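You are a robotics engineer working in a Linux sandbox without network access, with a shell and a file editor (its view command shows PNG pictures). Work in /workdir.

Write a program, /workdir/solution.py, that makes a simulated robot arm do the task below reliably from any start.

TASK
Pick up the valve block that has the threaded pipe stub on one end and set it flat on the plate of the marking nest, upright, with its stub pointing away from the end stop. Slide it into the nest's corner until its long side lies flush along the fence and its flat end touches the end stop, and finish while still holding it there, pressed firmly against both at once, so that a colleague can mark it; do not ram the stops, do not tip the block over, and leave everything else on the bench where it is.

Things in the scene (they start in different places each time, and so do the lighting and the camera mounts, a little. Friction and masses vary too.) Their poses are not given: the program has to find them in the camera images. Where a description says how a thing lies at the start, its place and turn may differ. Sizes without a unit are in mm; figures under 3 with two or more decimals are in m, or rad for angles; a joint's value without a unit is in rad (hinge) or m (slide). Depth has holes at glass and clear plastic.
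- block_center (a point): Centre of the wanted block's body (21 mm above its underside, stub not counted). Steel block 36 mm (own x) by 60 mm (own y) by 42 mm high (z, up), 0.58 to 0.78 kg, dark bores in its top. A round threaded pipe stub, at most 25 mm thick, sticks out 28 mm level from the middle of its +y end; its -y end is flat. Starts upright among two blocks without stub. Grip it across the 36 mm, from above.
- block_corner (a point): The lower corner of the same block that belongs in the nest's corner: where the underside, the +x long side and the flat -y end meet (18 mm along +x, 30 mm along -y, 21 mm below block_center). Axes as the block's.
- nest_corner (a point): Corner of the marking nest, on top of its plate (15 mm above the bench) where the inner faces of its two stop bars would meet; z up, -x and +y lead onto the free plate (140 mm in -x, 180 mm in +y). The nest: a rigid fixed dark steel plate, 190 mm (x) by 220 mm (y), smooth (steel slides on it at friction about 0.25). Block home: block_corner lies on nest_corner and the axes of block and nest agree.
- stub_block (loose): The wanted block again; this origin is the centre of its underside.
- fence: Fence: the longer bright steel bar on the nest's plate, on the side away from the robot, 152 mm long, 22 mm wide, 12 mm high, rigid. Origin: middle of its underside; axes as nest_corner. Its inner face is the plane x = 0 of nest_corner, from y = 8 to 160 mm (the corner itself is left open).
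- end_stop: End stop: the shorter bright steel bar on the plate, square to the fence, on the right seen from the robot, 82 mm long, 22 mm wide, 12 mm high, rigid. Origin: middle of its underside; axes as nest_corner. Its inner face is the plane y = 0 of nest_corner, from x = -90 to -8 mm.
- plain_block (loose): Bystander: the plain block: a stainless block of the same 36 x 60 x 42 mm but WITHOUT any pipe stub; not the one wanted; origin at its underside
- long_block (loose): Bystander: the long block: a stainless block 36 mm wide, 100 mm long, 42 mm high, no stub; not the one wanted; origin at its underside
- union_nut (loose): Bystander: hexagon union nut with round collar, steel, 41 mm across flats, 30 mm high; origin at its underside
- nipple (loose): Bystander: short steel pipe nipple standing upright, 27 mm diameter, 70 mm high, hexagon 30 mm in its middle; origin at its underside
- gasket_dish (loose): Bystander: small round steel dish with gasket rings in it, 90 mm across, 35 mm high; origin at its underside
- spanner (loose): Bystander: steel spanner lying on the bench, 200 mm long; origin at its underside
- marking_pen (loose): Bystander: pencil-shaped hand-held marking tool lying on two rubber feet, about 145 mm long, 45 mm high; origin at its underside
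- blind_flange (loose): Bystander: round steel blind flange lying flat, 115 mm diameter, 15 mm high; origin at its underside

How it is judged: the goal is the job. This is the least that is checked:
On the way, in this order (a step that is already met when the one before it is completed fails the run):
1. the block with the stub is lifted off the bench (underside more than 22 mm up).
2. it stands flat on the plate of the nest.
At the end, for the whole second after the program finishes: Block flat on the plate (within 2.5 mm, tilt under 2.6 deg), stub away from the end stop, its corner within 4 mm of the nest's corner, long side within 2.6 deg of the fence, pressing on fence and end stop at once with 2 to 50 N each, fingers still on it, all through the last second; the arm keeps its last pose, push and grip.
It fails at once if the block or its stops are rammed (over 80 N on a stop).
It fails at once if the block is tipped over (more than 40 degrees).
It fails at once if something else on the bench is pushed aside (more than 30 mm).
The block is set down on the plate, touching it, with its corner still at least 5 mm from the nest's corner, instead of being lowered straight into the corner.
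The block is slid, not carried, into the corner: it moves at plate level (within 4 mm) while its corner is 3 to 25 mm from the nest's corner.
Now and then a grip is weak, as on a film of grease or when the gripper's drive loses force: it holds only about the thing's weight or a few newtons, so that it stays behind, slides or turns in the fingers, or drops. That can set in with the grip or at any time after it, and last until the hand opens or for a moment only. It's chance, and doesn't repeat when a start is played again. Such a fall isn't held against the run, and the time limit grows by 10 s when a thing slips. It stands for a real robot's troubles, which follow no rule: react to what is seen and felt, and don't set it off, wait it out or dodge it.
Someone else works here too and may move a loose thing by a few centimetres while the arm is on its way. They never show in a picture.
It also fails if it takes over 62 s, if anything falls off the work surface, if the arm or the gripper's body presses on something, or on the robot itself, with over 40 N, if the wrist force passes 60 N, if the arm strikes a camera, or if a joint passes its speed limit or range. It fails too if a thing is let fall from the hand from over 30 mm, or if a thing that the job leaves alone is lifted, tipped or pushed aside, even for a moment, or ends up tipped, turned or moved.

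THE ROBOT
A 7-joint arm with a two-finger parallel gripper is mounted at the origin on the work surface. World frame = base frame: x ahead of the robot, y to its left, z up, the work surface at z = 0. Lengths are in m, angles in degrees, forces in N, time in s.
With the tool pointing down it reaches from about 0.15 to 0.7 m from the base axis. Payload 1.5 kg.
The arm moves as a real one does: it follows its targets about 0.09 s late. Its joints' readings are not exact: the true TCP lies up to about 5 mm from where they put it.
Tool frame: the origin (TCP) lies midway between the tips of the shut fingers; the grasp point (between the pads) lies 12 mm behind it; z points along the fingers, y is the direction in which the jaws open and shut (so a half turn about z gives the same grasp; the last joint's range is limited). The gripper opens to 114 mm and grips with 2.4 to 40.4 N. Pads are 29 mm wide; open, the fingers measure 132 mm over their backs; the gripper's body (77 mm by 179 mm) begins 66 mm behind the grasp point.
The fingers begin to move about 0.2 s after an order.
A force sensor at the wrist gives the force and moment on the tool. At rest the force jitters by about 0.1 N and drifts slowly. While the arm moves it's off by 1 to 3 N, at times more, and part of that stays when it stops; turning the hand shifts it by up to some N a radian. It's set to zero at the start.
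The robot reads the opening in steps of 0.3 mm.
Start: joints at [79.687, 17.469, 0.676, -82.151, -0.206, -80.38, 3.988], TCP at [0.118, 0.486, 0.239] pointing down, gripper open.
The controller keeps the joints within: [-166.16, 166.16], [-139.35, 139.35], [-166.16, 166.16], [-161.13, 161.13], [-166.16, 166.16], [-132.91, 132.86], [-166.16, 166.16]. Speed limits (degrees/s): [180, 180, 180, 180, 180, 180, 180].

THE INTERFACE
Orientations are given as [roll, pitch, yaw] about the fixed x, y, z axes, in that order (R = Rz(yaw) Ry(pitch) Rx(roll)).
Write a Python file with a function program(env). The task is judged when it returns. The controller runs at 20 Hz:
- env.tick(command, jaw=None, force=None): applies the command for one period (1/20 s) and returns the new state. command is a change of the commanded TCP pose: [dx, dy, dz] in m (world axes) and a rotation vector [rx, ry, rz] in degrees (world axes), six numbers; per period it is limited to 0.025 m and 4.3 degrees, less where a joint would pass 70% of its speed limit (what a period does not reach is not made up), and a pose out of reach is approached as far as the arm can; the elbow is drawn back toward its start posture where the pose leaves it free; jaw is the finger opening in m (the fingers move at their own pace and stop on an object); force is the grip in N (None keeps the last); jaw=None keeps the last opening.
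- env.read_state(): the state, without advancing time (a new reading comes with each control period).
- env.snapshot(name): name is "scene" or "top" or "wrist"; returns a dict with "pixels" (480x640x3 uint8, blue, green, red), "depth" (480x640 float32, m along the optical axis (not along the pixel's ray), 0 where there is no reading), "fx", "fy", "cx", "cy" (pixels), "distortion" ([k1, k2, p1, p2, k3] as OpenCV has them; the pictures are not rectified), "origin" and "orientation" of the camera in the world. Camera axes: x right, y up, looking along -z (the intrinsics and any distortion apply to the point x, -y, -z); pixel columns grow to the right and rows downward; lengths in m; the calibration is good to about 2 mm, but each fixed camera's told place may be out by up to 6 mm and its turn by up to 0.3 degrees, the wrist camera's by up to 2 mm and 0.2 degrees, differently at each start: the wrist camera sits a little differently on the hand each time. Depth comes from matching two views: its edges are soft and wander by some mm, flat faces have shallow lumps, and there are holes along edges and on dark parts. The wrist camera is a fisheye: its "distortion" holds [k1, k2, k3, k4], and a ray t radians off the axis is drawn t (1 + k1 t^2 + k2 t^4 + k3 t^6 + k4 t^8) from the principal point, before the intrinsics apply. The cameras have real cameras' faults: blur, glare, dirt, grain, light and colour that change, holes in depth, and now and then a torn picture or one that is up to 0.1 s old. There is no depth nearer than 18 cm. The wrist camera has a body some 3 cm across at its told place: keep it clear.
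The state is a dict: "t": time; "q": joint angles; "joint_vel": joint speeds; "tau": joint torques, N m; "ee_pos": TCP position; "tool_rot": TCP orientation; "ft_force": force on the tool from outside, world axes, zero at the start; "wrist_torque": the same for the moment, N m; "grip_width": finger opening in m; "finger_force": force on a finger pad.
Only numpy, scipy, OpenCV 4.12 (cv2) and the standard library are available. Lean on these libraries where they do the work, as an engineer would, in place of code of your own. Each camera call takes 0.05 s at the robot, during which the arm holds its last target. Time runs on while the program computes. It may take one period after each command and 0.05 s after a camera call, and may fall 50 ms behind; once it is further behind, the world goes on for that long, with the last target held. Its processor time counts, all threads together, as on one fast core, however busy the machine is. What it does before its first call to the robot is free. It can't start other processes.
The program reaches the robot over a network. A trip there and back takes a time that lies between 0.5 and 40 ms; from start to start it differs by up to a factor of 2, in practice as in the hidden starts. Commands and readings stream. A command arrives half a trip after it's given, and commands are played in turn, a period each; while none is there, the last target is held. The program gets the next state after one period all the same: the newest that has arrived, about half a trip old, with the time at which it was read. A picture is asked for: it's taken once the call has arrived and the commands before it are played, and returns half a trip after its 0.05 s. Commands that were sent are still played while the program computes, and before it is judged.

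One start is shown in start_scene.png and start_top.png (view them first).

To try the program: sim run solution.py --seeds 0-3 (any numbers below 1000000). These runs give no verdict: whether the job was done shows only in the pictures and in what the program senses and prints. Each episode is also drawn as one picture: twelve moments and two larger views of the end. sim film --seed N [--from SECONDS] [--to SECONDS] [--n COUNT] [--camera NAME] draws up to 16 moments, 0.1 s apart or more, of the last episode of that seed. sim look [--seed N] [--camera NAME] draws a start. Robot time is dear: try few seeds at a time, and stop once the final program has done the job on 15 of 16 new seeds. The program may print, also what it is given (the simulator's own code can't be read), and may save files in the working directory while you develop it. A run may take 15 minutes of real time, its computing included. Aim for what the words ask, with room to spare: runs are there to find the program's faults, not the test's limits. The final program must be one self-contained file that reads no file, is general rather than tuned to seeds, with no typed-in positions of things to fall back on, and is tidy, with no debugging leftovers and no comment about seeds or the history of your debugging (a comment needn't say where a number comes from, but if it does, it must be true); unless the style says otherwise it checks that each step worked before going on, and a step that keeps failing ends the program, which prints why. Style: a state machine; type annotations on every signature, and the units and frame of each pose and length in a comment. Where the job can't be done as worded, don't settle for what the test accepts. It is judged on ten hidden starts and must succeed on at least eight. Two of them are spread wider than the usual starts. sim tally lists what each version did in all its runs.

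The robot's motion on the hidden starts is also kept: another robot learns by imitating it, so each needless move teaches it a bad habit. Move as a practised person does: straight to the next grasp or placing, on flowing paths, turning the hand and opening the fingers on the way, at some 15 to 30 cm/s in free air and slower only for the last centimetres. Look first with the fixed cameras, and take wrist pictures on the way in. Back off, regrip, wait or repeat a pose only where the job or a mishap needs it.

View /workdir/start_scene.png

View /workdir/start_top.png

```bash
cd /workdir; ls -la; sim --help; sim run --help; sim look --help; sim film --help; nproc; python3 -c "import sys,numpy,scipy,cv2;print(sys.version,numpy.__version__,scipy.__version__,cv2.__version__)"; pip list 2>/dev/null
```

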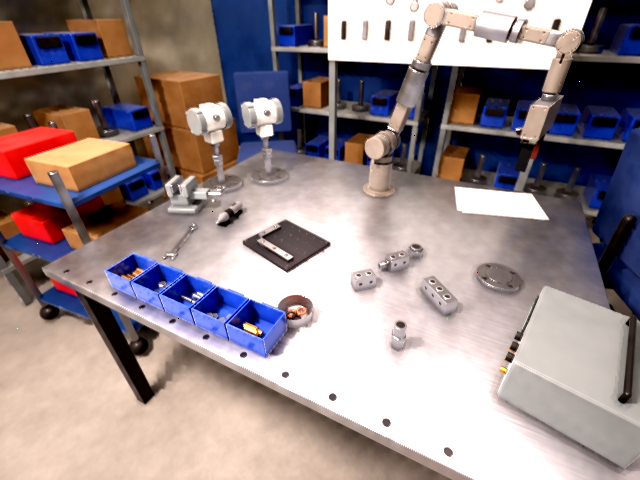

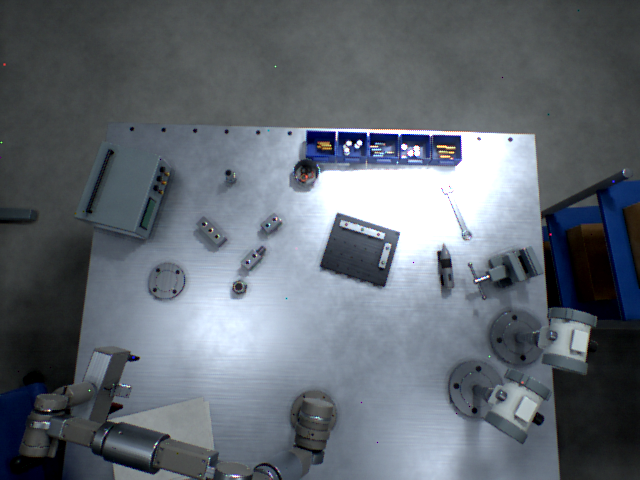

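```text
total 744
drwxr-xr-x  3 agent agent   4096 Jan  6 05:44 .
drwxr-xr-x 23 root  root    4096 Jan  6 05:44 ..
drwxr-xr-x  2 agent agent   4096 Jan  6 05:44 pics
-rw-r--r--  1 agent agent 363347 Jan  1  1970 start_scene.png
-rw-r--r--  1 agent agent 384742 Jan  1  1970 start_top.png
usage: sim [-h] {run,look,film,tally} ...

positional arguments:
  {run,look,film,tally}

options:
  -h, --help            show this help message and exit
usage: sim run [-h] [--seeds SEEDS] [--film] program

positional arguments:
  program

options:
  -h, --help     show this help message and exit
  --seeds SEEDS
  --film
usage: sim look [-h] [--seed SEED] [--camera CAMERA]

options:
  -h, --help       show this help message and exit
  --seed SEED
  --camera CAMERA
usage: sim film [-h] [--seed SEED] [--from START] [--to STOP] [--n N]
                [--camera CAMERA]

options:
  -h, --help       show this help message and exit
  --seed SEED
  --from START
  --to STOP
  --n N
  --camera CAMERA
4
3.13.15 (main, Aug  5 2026, 12:25:43) [GCC 15.3.0] 2.3.5 1.16.1 4.12.0
```

```bash
cd /workdir; mkdir -p dev data; cat > dev/cap.py <<'E'
import numpy as np, pickle, time, os
def program(env):
    out={}
    s=env.read_state(); print(s)
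    for n in ("top","scene","wrist"):
        out[n]=env.snapshot(n)
        print(n,{k:v for k,v in out[n].items() if k not in("pixels","depth")})
    out['top2']=env.snapshot('top')
    out['state']=s
    print(env.read_state()['t'])
    i=len([f for f in os.listdir('/workdir/data') if f.startswith('cap')])
    pickle.dump(out,open(f'/workdir/data/cap{i}.pkl','wb'))
E
time sim run dev/cap.py --seeds 0-3; ls pics data
```

```text
seed 0: ran (1.52 s)
  peaks (forces smoothed over 0.04 s; joint_speed as a share of its limit): {'wrist_N': 0.07, 'joint_speed': 0.0}
  printed:
    {'t': 0.0, 'q': array([ 7.97258105e+01,  1.74695689e+01,  8.33483196e-01, -8.24344424e+01,
            7.42882414e-02, -8.02160056e+01,  3.89056037e+00]), 'joint_vel': array([-0.13943502, -0.08825036, -0.09218331, -0.02858032, -0.1385402 ,
            0.21526079, -0.11107868]), 'tau': array([-1.16015762e-01, -1.98674191e+01, -6.26563574e-01,  8.29919803e+00,
           -4.52908021e-01, -9.53495434e-03,  2.58932188e-02]), 'ee_pos': array([0.11453645, 0.48572586, 0.23647246]), 'tool_rot': array([-1.79685390e+02,  1.40012095e-01,  7.66182382e+01]), 'ft_force': array([0., 0., 0.]), 'wrist_torque': array([-0.00255689, -0.00165389, -0.00384596]), 'finger_force': 0.0, 'grip_width': 0.114219}
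    top {'fx': 429.355, 'fy': 429.355, 'cx': 319.985, 'cy': 241.26, 'distortion': array([0., 0., 0., 0., 0.]), 'origin': array([ 0.25338892, -0.01709191,  1.37625603]), 'orientation': array([ 12.63785143,   0.13137942, -91.25088376])}
    scene {'fx': 332.13333333333327, 'fy': 332.13333333333327, 'cx': 319.5, 'cy': 239.5, 'distortion': array([0.0016, 0.    , 0.    , 0.    , 0.    ]), 'origin': array([1.23694446, 0.38827282, 0.64178586]), 'orientation': array([ 53.06052789,  -0.46281021, 119.68991246])}
    wrist {'fx': 419.3, 'fy': 419.0, 'cx': 319.5, 'cy': 239.5, 'distortion': array([-0.012,  0.   ,  0.   ,  0.   ]), 'origin': array([0.10762184, 0.5659277 , 0.40051766]), 'orientation': array([-15.60413501,   0.32797806, -13.37771696])}
    0.2167
seed 1: ran (1.52 s)
  peaks (forces smoothed over 0.04 s; joint_speed as a share of its limit): {'wrist_N': 0.07, 'joint_speed': 0.0}
  printed:
    {'t': 0.0, 'q': array([ 7.97260197e+01,  1.74697607e+01,  8.33191358e-01, -8.24346507e+01,
            7.43473559e-02, -8.02154520e+01,  3.89014675e+00]), 'joint_vel': array([-0.1156649 , -0.02788278,  0.21794398,  0.1120425 , -0.11813578,
            0.09187535, -0.0645087 ]), 'tau': array([-1.12916398e-01, -1.98443569e+01, -6.15476730e-01,  8.32665101e+00,
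           -4.32364499e-01, -6.77450894e-04,  2.55321267e-02]), 'ee_pos': array([0.11453691, 0.48572729, 0.23646955]), 'tool_rot': array([-1.79685405e+02,  1.39856163e-01,  7.66185703e+01]), 'ft_force': array([0., 0., 0.]), 'wrist_torque': array([ 0.00379523, -0.00868332,  0.00256905]), 'finger_force': 0.0, 'grip_width': 0.114219}
    top {'fx': 429.355, 'fy': 429.355, 'cx': 319.985, 'cy': 241.26, 'distortion': array([0., 0., 0., 0., 0.]), 'origin': array([ 0.23499403, -0.00683804,  1.39796777]), 'orientation': array([ 12.938885  ,   0.49451049, -92.0879056 ])}
    scene {'fx': 332.13333333333327, 'fy': 332.13333333333327, 'cx': 319.5, 'cy': 239.5, 'distortion': array([0.0016, 0.    , 0.    , 0.    , 0.    ]), 'origin': array([1.24014635, 0.36460258, 0.60496985]), 'orientation': array([ 54.1476976 ,  -0.36325689, 117.70327534])}
    wrist {'fx': 419.3, 'fy': 419.0, 'cx': 319.5, 'cy': 239.5, 'distortion': array([-0.012,  0.   ,  0.   ,  0.   ]), 'origin': array([0.10762052, 0.56592823, 0.40052065]), 'orientation': array([-15.60413501,   0.32797806, -13.37771696])}
    0.2167
seed 2: ran (1.52 s)
  peaks (forces smoothed over 0.04 s; joint_speed as a share of its limit): {'wrist_N': 0.07, 'joint_speed': 0.0}
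  printed:
    {'t': 0.0, 'q': array([ 7.97263014e+01,  1.74697679e+01,  8.33325949e-01, -8.24344619e+01,
            7.41196814e-02, -8.02152842e+01,  3.89028621e+00]), 'joint_vel': array([ 0.12444576,  0.03697313,  0.13985254, -0.14708516, -0.13820218,
            0.00893429, -0.1147558 ]), 'tau': array([-1.16431813e-01, -1.98655254e+01, -6.49945023e-01,  8.29894648e+00,
           -4.46589883e-01, -7.96975514e-03,  9.47795152e-04]), 'ee_pos': array([0.11453509, 0.48573022, 0.23647076]), 'tool_rot': array([-1.79685565e+02,  1.39494995e-01,  7.66188778e+01]), 'ft_force': array([0., 0., 0.]), 'wrist_torque': array([ 0.00095582,  0.00498656, -0.00271587]), 'finger_force': 0.0, 'grip_width': 0.114219}
    top {'fx': 429.355, 'fy': 429.355, 'cx': 319.985, 'cy': 241.26, 'distortion': array([0., 0., 0., 0., 0.]), 'origin': array([0.2462608 , 0.00963647, 1.40484684]), 'orientation': array([ 12.83755268,  -0.15573362, -94.79554552])}
    scene {'fx': 332.13333333333327, 'fy': 332.13333333333327, 'cx': 319.5, 'cy': 239.5, 'distortion': array([0.0016, 0.    , 0.    , 0.    , 0.    ]), 'origin': array([1.25565415, 0.39581677, 0.62663396]), 'orientation': array([ 53.94872048,   1.1295248 , 119.65969664])}
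    wrist {'fx': 419.3, 'fy': 419.0, 'cx': 319.5, 'cy': 239.5, 'distortion': array([-0.012,  0.   ,  0.   ,  0.   ]), 'origin': array([0.10761682, 0.56592799, 0.40052681]), 'orientation': array([-15.60292874,   0.32668849, -13.37613089])}
    0.2167
seed 3: ran (1.52 s)
  peaks (forces smoothed over 0.04 s; joint_speed as a share of its limit): {'wrist_N': 0.07, 'joint_speed': 0.0}
  printed:
    {'t': 0.0, 'q': array([ 7.97260984e+01,  1.74697302e+01,  8.33116937e-01, -8.24344857e+01,
            7.46290035e-02, -8.02155623e+01,  3.89035220e+00]), 'joint_vel': array([ 0.03959635,  0.06905452,  0.01036024, -0.10923815, -0.21695496,
           -0.13041495, -0.13595371]), 'tau': array([-9.30176608e-02, -1.98556770e+01, -6.37904498e-01,  8.27788485e+00,
           -4.47189458e-01,  5.41612886e-03,  3.03453080e-02]), 'ee_pos': array([0.11453537, 0.48572793, 0.23647074]), 'tool_rot': array([-1.79685146e+02,  1.39790116e-01,  7.66183246e+01]), 'ft_force': array([0., 0., 0.]), 'wrist_torque': array([-0.00252589, -0.00351145, -0.00536962]), 'finger_force': 0.0, 'grip_width': 0.114219}
    top {'fx': 429.355, 'fy': 429.355, 'cx': 319.985, 'cy': 241.26, 'distortion': array([0., 0., 0., 0., 0.]), 'origin': array([ 0.26034202, -0.00636231,  1.40353516]), 'orientation': array([ 11.34000633,   0.2054957 , -88.68317316])}
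    scene {'fx': 332.13333333333327, 'fy': 332.13333333333327, 'cx': 319.5, 'cy': 239.5, 'distortion': array([0.0016, 0.    , 0.    , 0.    , 0.    ]), 'origin': array([1.25547661, 0.37898901, 0.62883001]), 'orientation': array([ 53.5189912 ,   0.39785058, 119.15614309])}
    wrist {'fx': 419.3, 'fy': 419.0, 'cx': 319.5, 'cy': 239.5, 'distortion': array([-0.012,  0.   ,  0.   ,  0.   ]), 'origin': array([0.10762031, 0.56593014, 0.40052277]), 'orientation': array([-15.60292874,   0.32668849, -13.37613089])}
    0.225
4 run
data:
cap0.pkl
cap1.pkl
cap2.pkl
cap3.pkl

pics:

real	0m11.257s
user	0m0.050s
sys	0m0.007s
```

```bash
cd /workdir; cat > dev/v1.py <<'E'
import pickle,numpy as np,cv2
from scipy.spatial.transform import Rotation as Ro
def cloud(s):
    h,w=s['depth'].shape
    u,v=np.meshgrid(np.arange(w),np.arange(h))
    d=s['depth']
    P=np.stack([(u-s['cx'])/s['fx']*d,-(v-s['cy'])/s['fy']*d,-d],-1)
    R=Ro.from_euler('xyz',s['orientation'],degrees=True).as_matrix()
    return P@R.T+s['origin']
rows=[]
for i in range(4):
    o=pickle.load(open(f'data/cap{i}.pkl','rb'))
    s=o['top'];P=cloud(s)
    z=P[...,2]
    c=cv2.applyColorMap(np.clip((z+0.01)/0.07*255,0,255).astype(np.uint8),cv2.COLORMAP_JET);c[s['depth']==0]=0
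    a=cv2.resize(s['pixels'][130:350,130:500],None,fx=2.5,fy=2.5,interpolation=cv2.INTER_CUBIC)
    b=cv2.resize(c[130:350,130:500],None,fx=2.5,fy=2.5,interpolation=cv2.INTER_NEAREST)
    rows.append(np.hstack([a,b]))
cv2.imwrite('pics/a.png',np.vstack(rows[:2]));cv2.imwrite('pics/b.png',np.vstack(rows[2:]))
s=o['wrist'];d=s['depth']
c=cv2.applyColorMap(np.clip((d-0.15)/0.4*255,0,255).astype(np.uint8),cv2.COLORMAP_JET);c[d==0]=0
s2=o['scene'];z=cloud(s2)[...,2]
c2=cv2.applyColorMap(np.clip((z+0.01)/0.07*255,0,255).astype(np.uint8),cv2.COLORMAP_JET);c2[s2['depth']==0]=0
cv2.imwrite('pics/c.png',np.vstack([np.hstack([s['pixels'],c]),np.hstack([s2['pixels'],c2])]))
E
python3 dev/v1.py
```

View /workdir/pics/a.png

View /workdir/pics/b.png

View /workdir/pics/c.png

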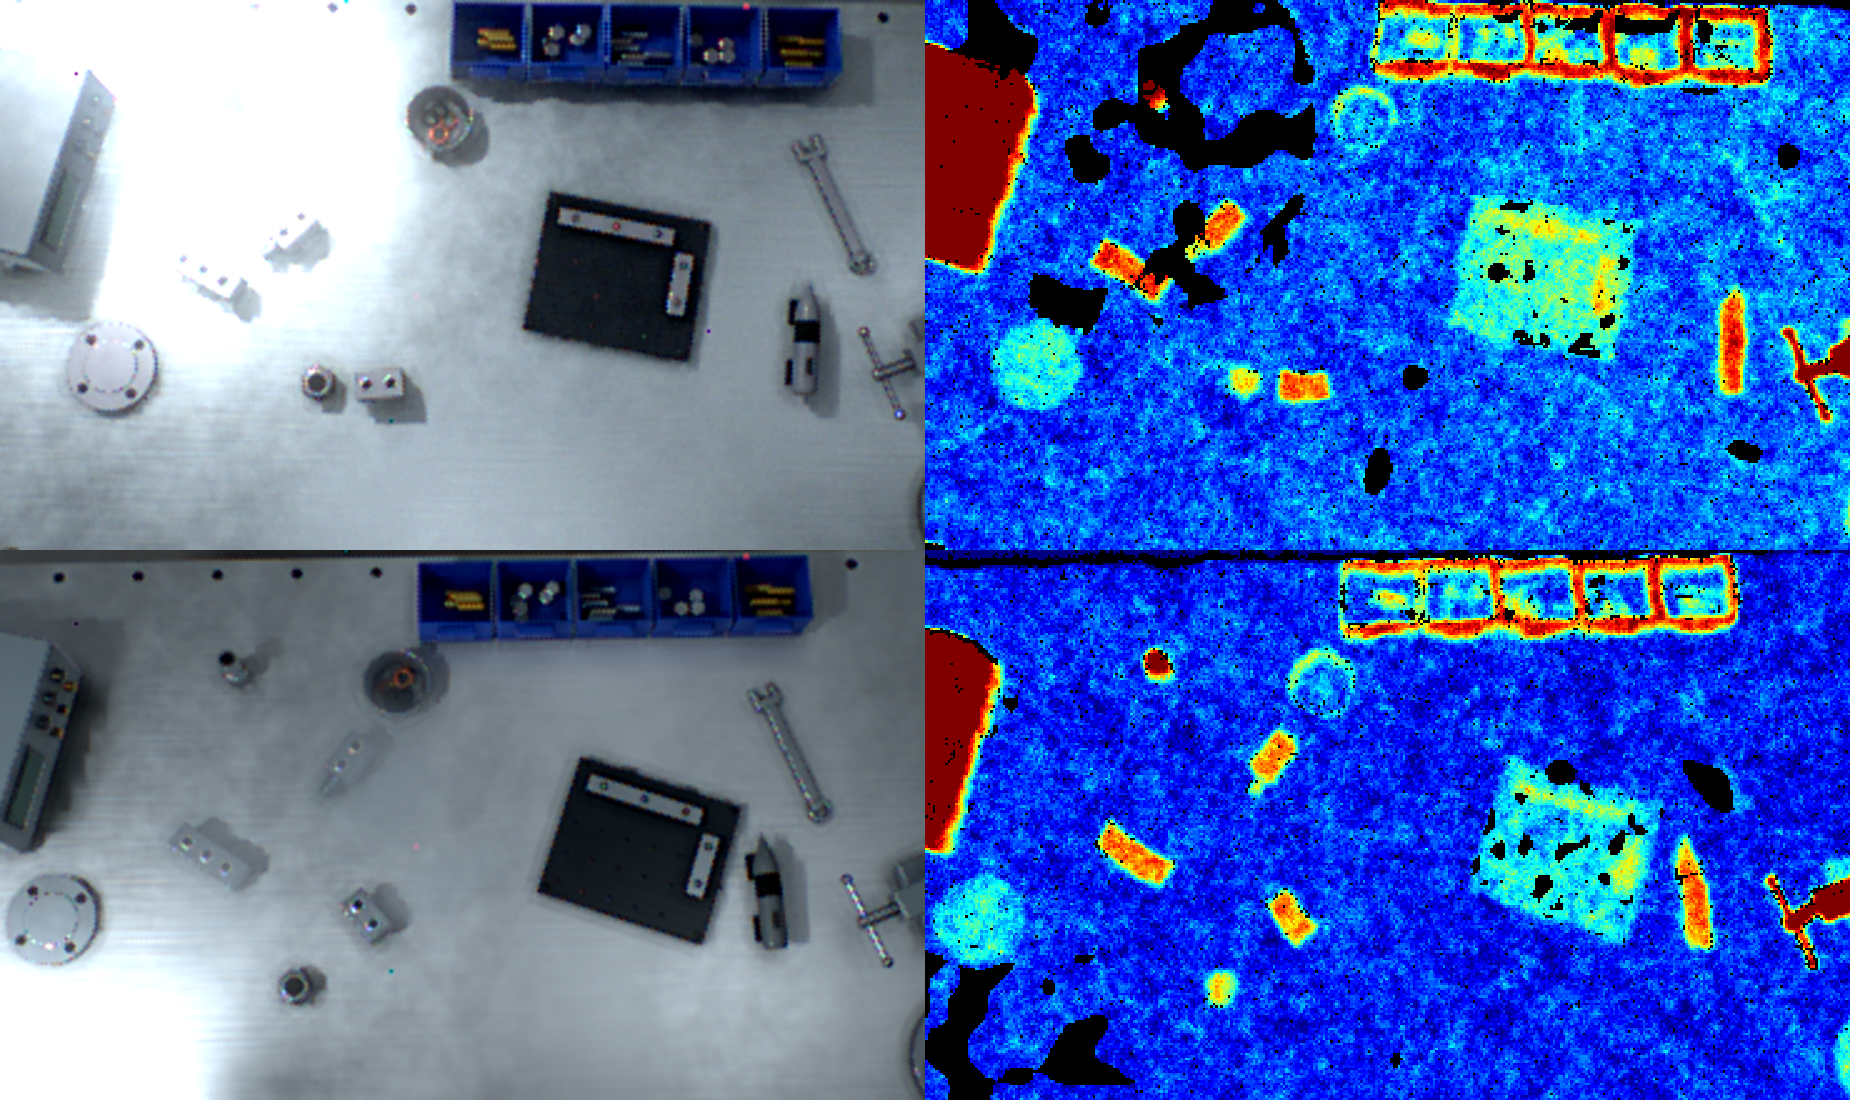

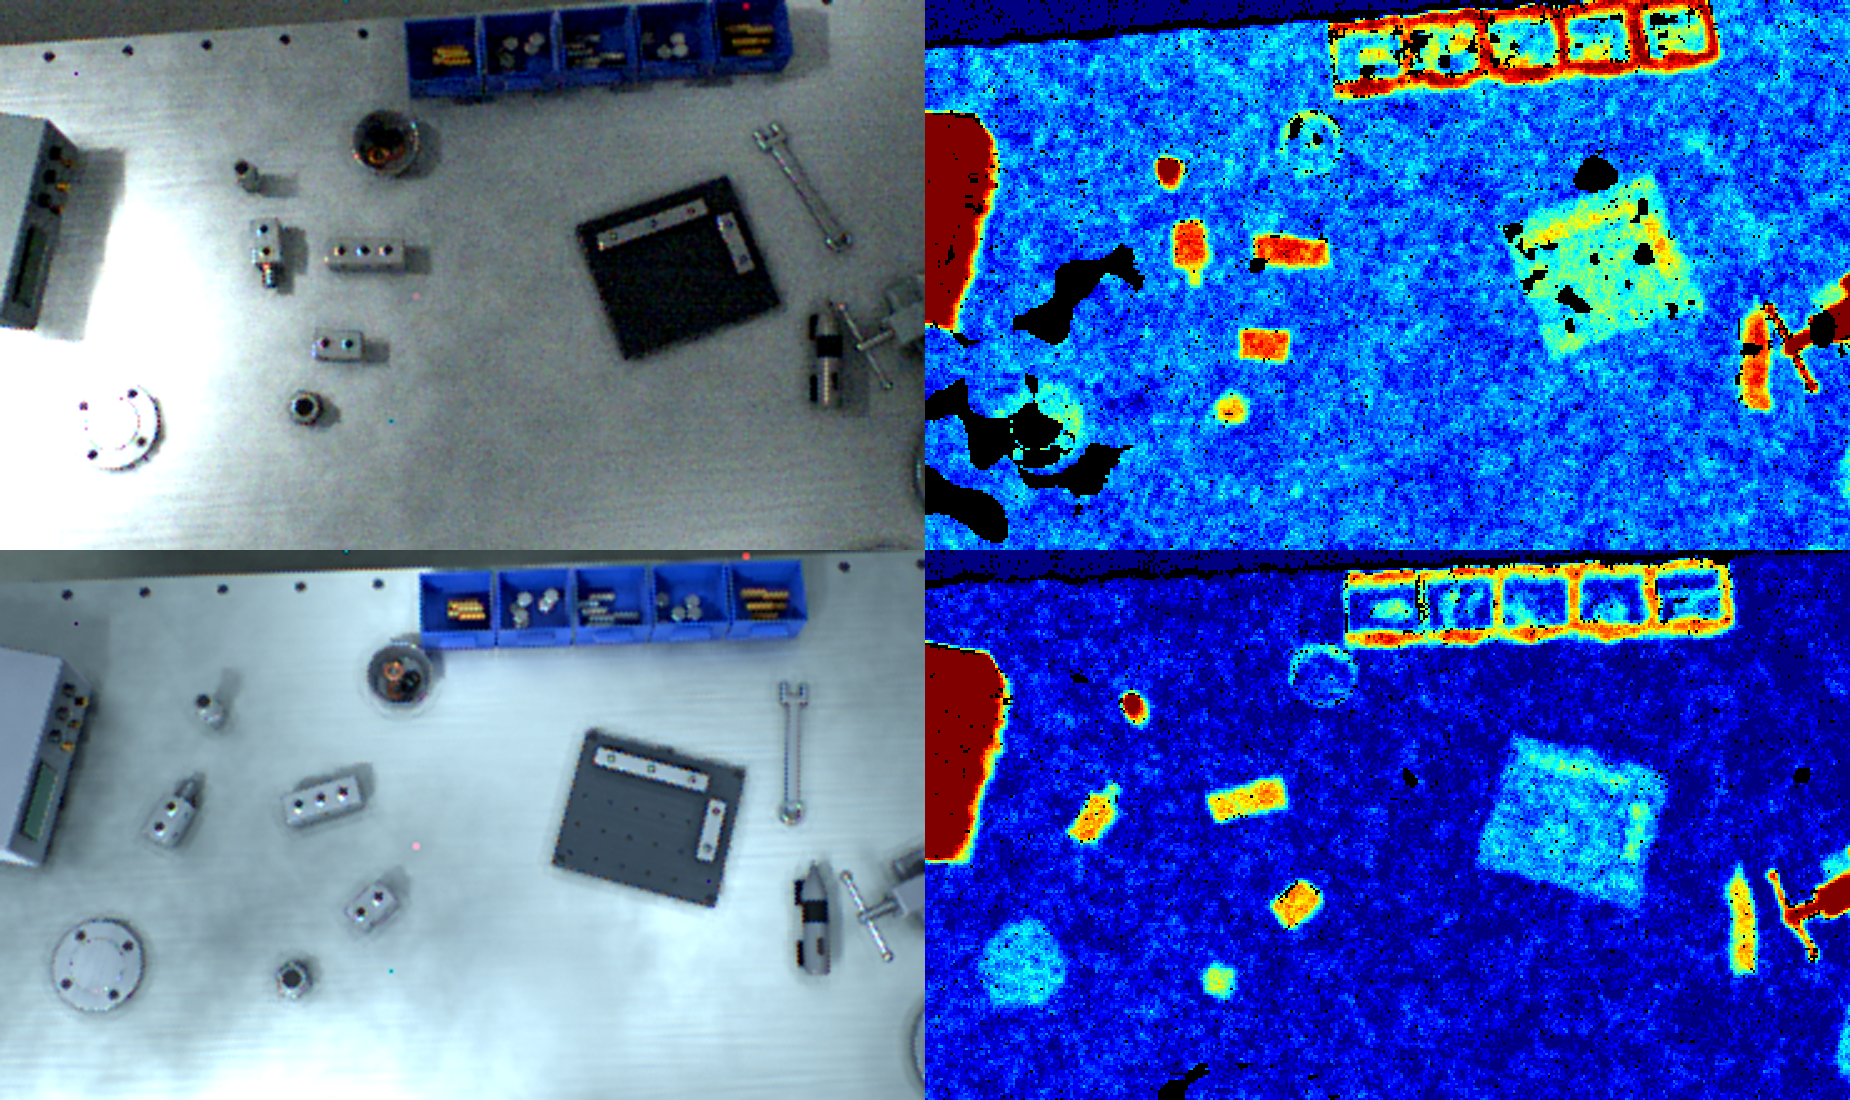

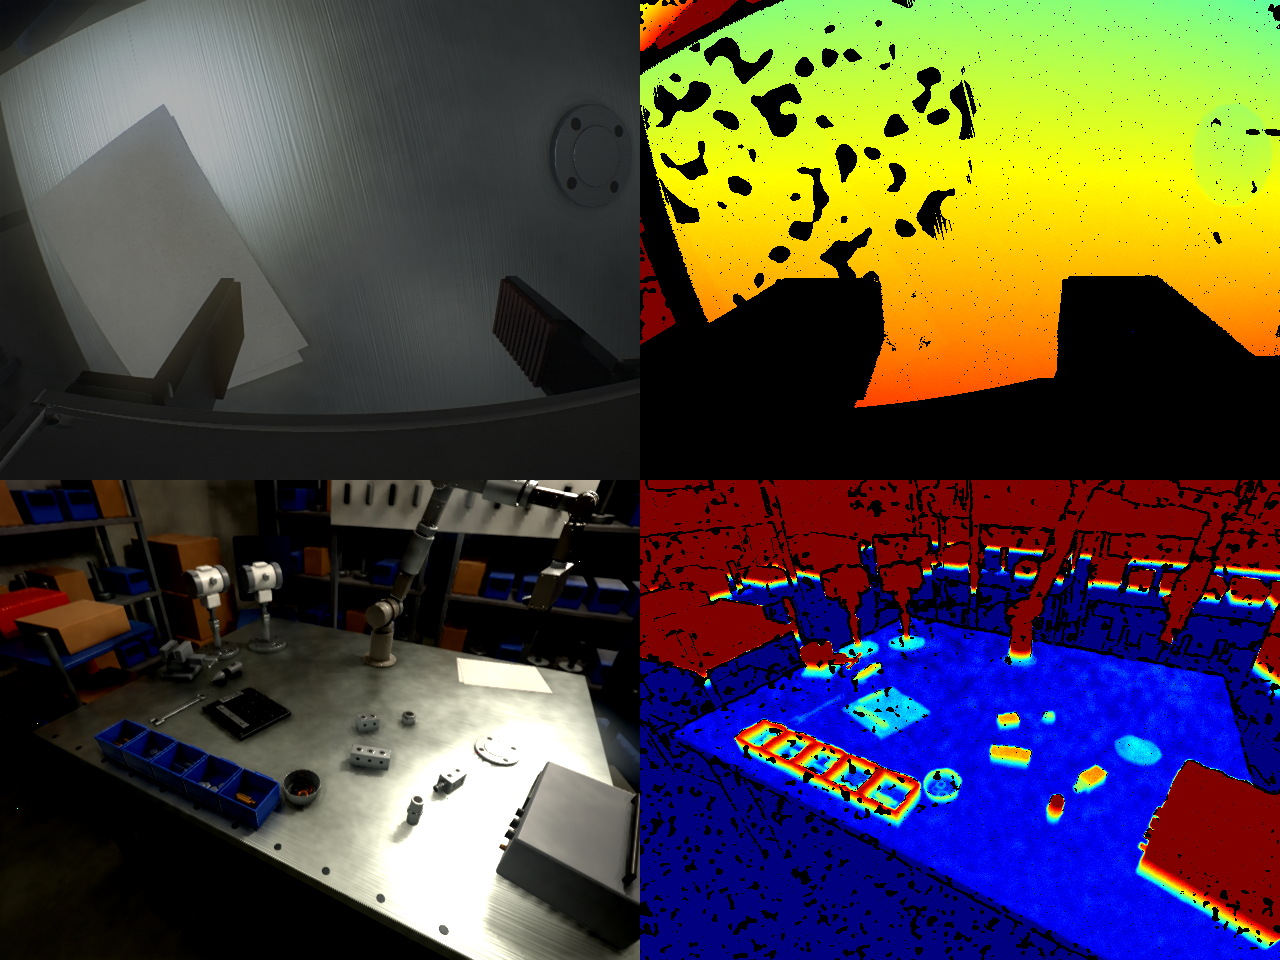

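```bash
cd /workdir; sed -i '/print(/d' dev/cap.py; sed -i 's/s=env.read_state(); print(s)//' dev/cap.py; cat > dev/cap.py <<'E'
import numpy as np, pickle, time, os
def program(env):
    out={}
    for n in ("top","scene","wrist"):
        out[n]=env.snapshot(n)
    out['top2']=env.snapshot('top')
    out['state']=env.read_state()
    i=len([f for f in os.listdir('/workdir/data') if f.startswith('cap')])
    pickle.dump(out,open(f'/workdir/data/cap{i}.pkl','wb'))
E
sim run dev/cap.py --seeds 4-11 | grep -c ran
cat > dev/v2.py <<'E'
import pickle,numpy as np,cv2,sys
from scipy.spatial.transform import Rotation as Ro
def cloud(s):
    h,w=s['depth'].shape
    u,v=np.meshgrid(np.arange(w),np.arange(h))
    d=s['depth']
    P=np.stack([(u-s['cx'])/s['fx']*d,-(v-s['cy'])/s['fy']*d,-d],-1)
    R=Ro.from_euler('xyz',s['orientation'],degrees=True).as_matrix()
    return (P@R.T+s['origin'])[d>0]
def hm(s):
    P=cloud(s)
    P=P[(P[:,0]>.15)&(P[:,0]<.8)&(abs(P[:,1])<.48)]
    m=abs(P[:,2]-np.median(P[:,2]))<.008
    A=np.c_[P[:,:2],np.ones(len(P))]
    for _ in range(3):
        c=np.linalg.lstsq(A[m],P[m,2],rcond=None)[0]; z=P[:,2]-A@c; m=abs(z)<.005
    print(np.round(c*1000,1),round(np.median(P[:,2])*1000,1),np.round(z[m].std()*1000,2),end=' | ')
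    H=np.full((163,241),-1.)
    np.maximum.at(H,(((0.8-P[:,0])/.004).astype(int),((.48-P[:,1])/.004).astype(int)),z)
    c=cv2.applyColorMap(np.clip((H+0.01)/0.07*255,0,255).astype(np.uint8),cv2.COLORMAP_JET);c[H==-1]=0
    return cv2.resize(c,None,fx=2,fy=2,interpolation=cv2.INTER_NEAREST)
rows=[]
for i in range(12):
    o=pickle.load(open(f'data/cap{i}.pkl','rb'))
    rows.append(np.hstack([cv2.resize(o['top']['pixels'][130:350,150:475],(482,326))]+[hm(o[k]) for k in('top','top2','scene')]));print()
for j,n in enumerate('abc'): cv2.imwrite(f'pics/{n}.png',np.vstack(rows[4*j:4*j+4]))
E
python3 dev/v2.py
```

View /workdir/pics/a.png

View /workdir/pics/b.png

View /workdir/pics/c.png

```text
8
[ 0.9 -2.8  4.4] 5.5 2.65 | [ 0.7 -1.9  4.5] 5.5 2.66 | [ 1.4 -1.6 -1.9] -1.5 1.74 | 
[0.4 0.5 0.4] 1.2 2.64 | [-0.3  0.7  0.7] 1.2 2.65 | [-4.2  3.6  6.4] 4.5 1.7 | 
[ 2.6 -0.2  4.7] 6.5 2.66 | [ 2.5 -0.   4.7] 6.5 2.66 | [-0.2  3.8 -3.9] -3.6 1.73 | 
[-1.7  3.5 -4.3] -4.4 2.66 | [-2.   3.3 -4. ] -4.2 2.66 | [ 0.1  1.4 -2.1] -1.9 1.67 | 
[ 4.6 -0.8  2.4] 5.0 2.63 | [ 4.8 -0.4  2.1] 4.9 2.63 | [-1.4  0.1  4.2] 3.3 1.62 | 
[-1.1  0.2  2.1] 2.2 2.65 | [-0.8  0.5  2.1] 2.4 2.64 | [-2.7 -3.9  6.9] 4.8 1.67 | 
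[ 0.5 -2.   1.8] 2.7 2.65 | [ 0.6 -2.2  1.5] 2.3 2.65 | [ 1.7  1.2 -0.3] 0.7 1.65 | 
[-0.2  1.5 -2.6] -2.0 2.65 | [-0.9  1.  -2. ] -1.8 2.65 | [-4.  -1.4  8.6] 6.1 1.74 | 
[ 1.  -0.2  0.8] 2.0 2.66 | [ 1.  -0.5  0.7] 1.9 2.66 | [ 2.3  3.8 -2.5] -0.7 1.74 | 
[ 0.6 -1.7  2.3] 3.2 2.65 | [ 0.9 -1.5  2.2] 3.2 2.65 | [ 3.3 -4.1 -4.7] -3.6 1.69 | 
[-2.7 -1.3 -4.4] -4.8 2.66 | [-2.4 -1.1 -4.6] -4.9 2.66 | [-1.9 -0.8  1.2] 0.0 1.71 | 
[-0.9  2.6  1.1] 1.4 2.65 | [-0.2  2.7  0.7] 1.3 2.64 | [ 3.5  2.6 -4.6] -2.4 1.7 |
```

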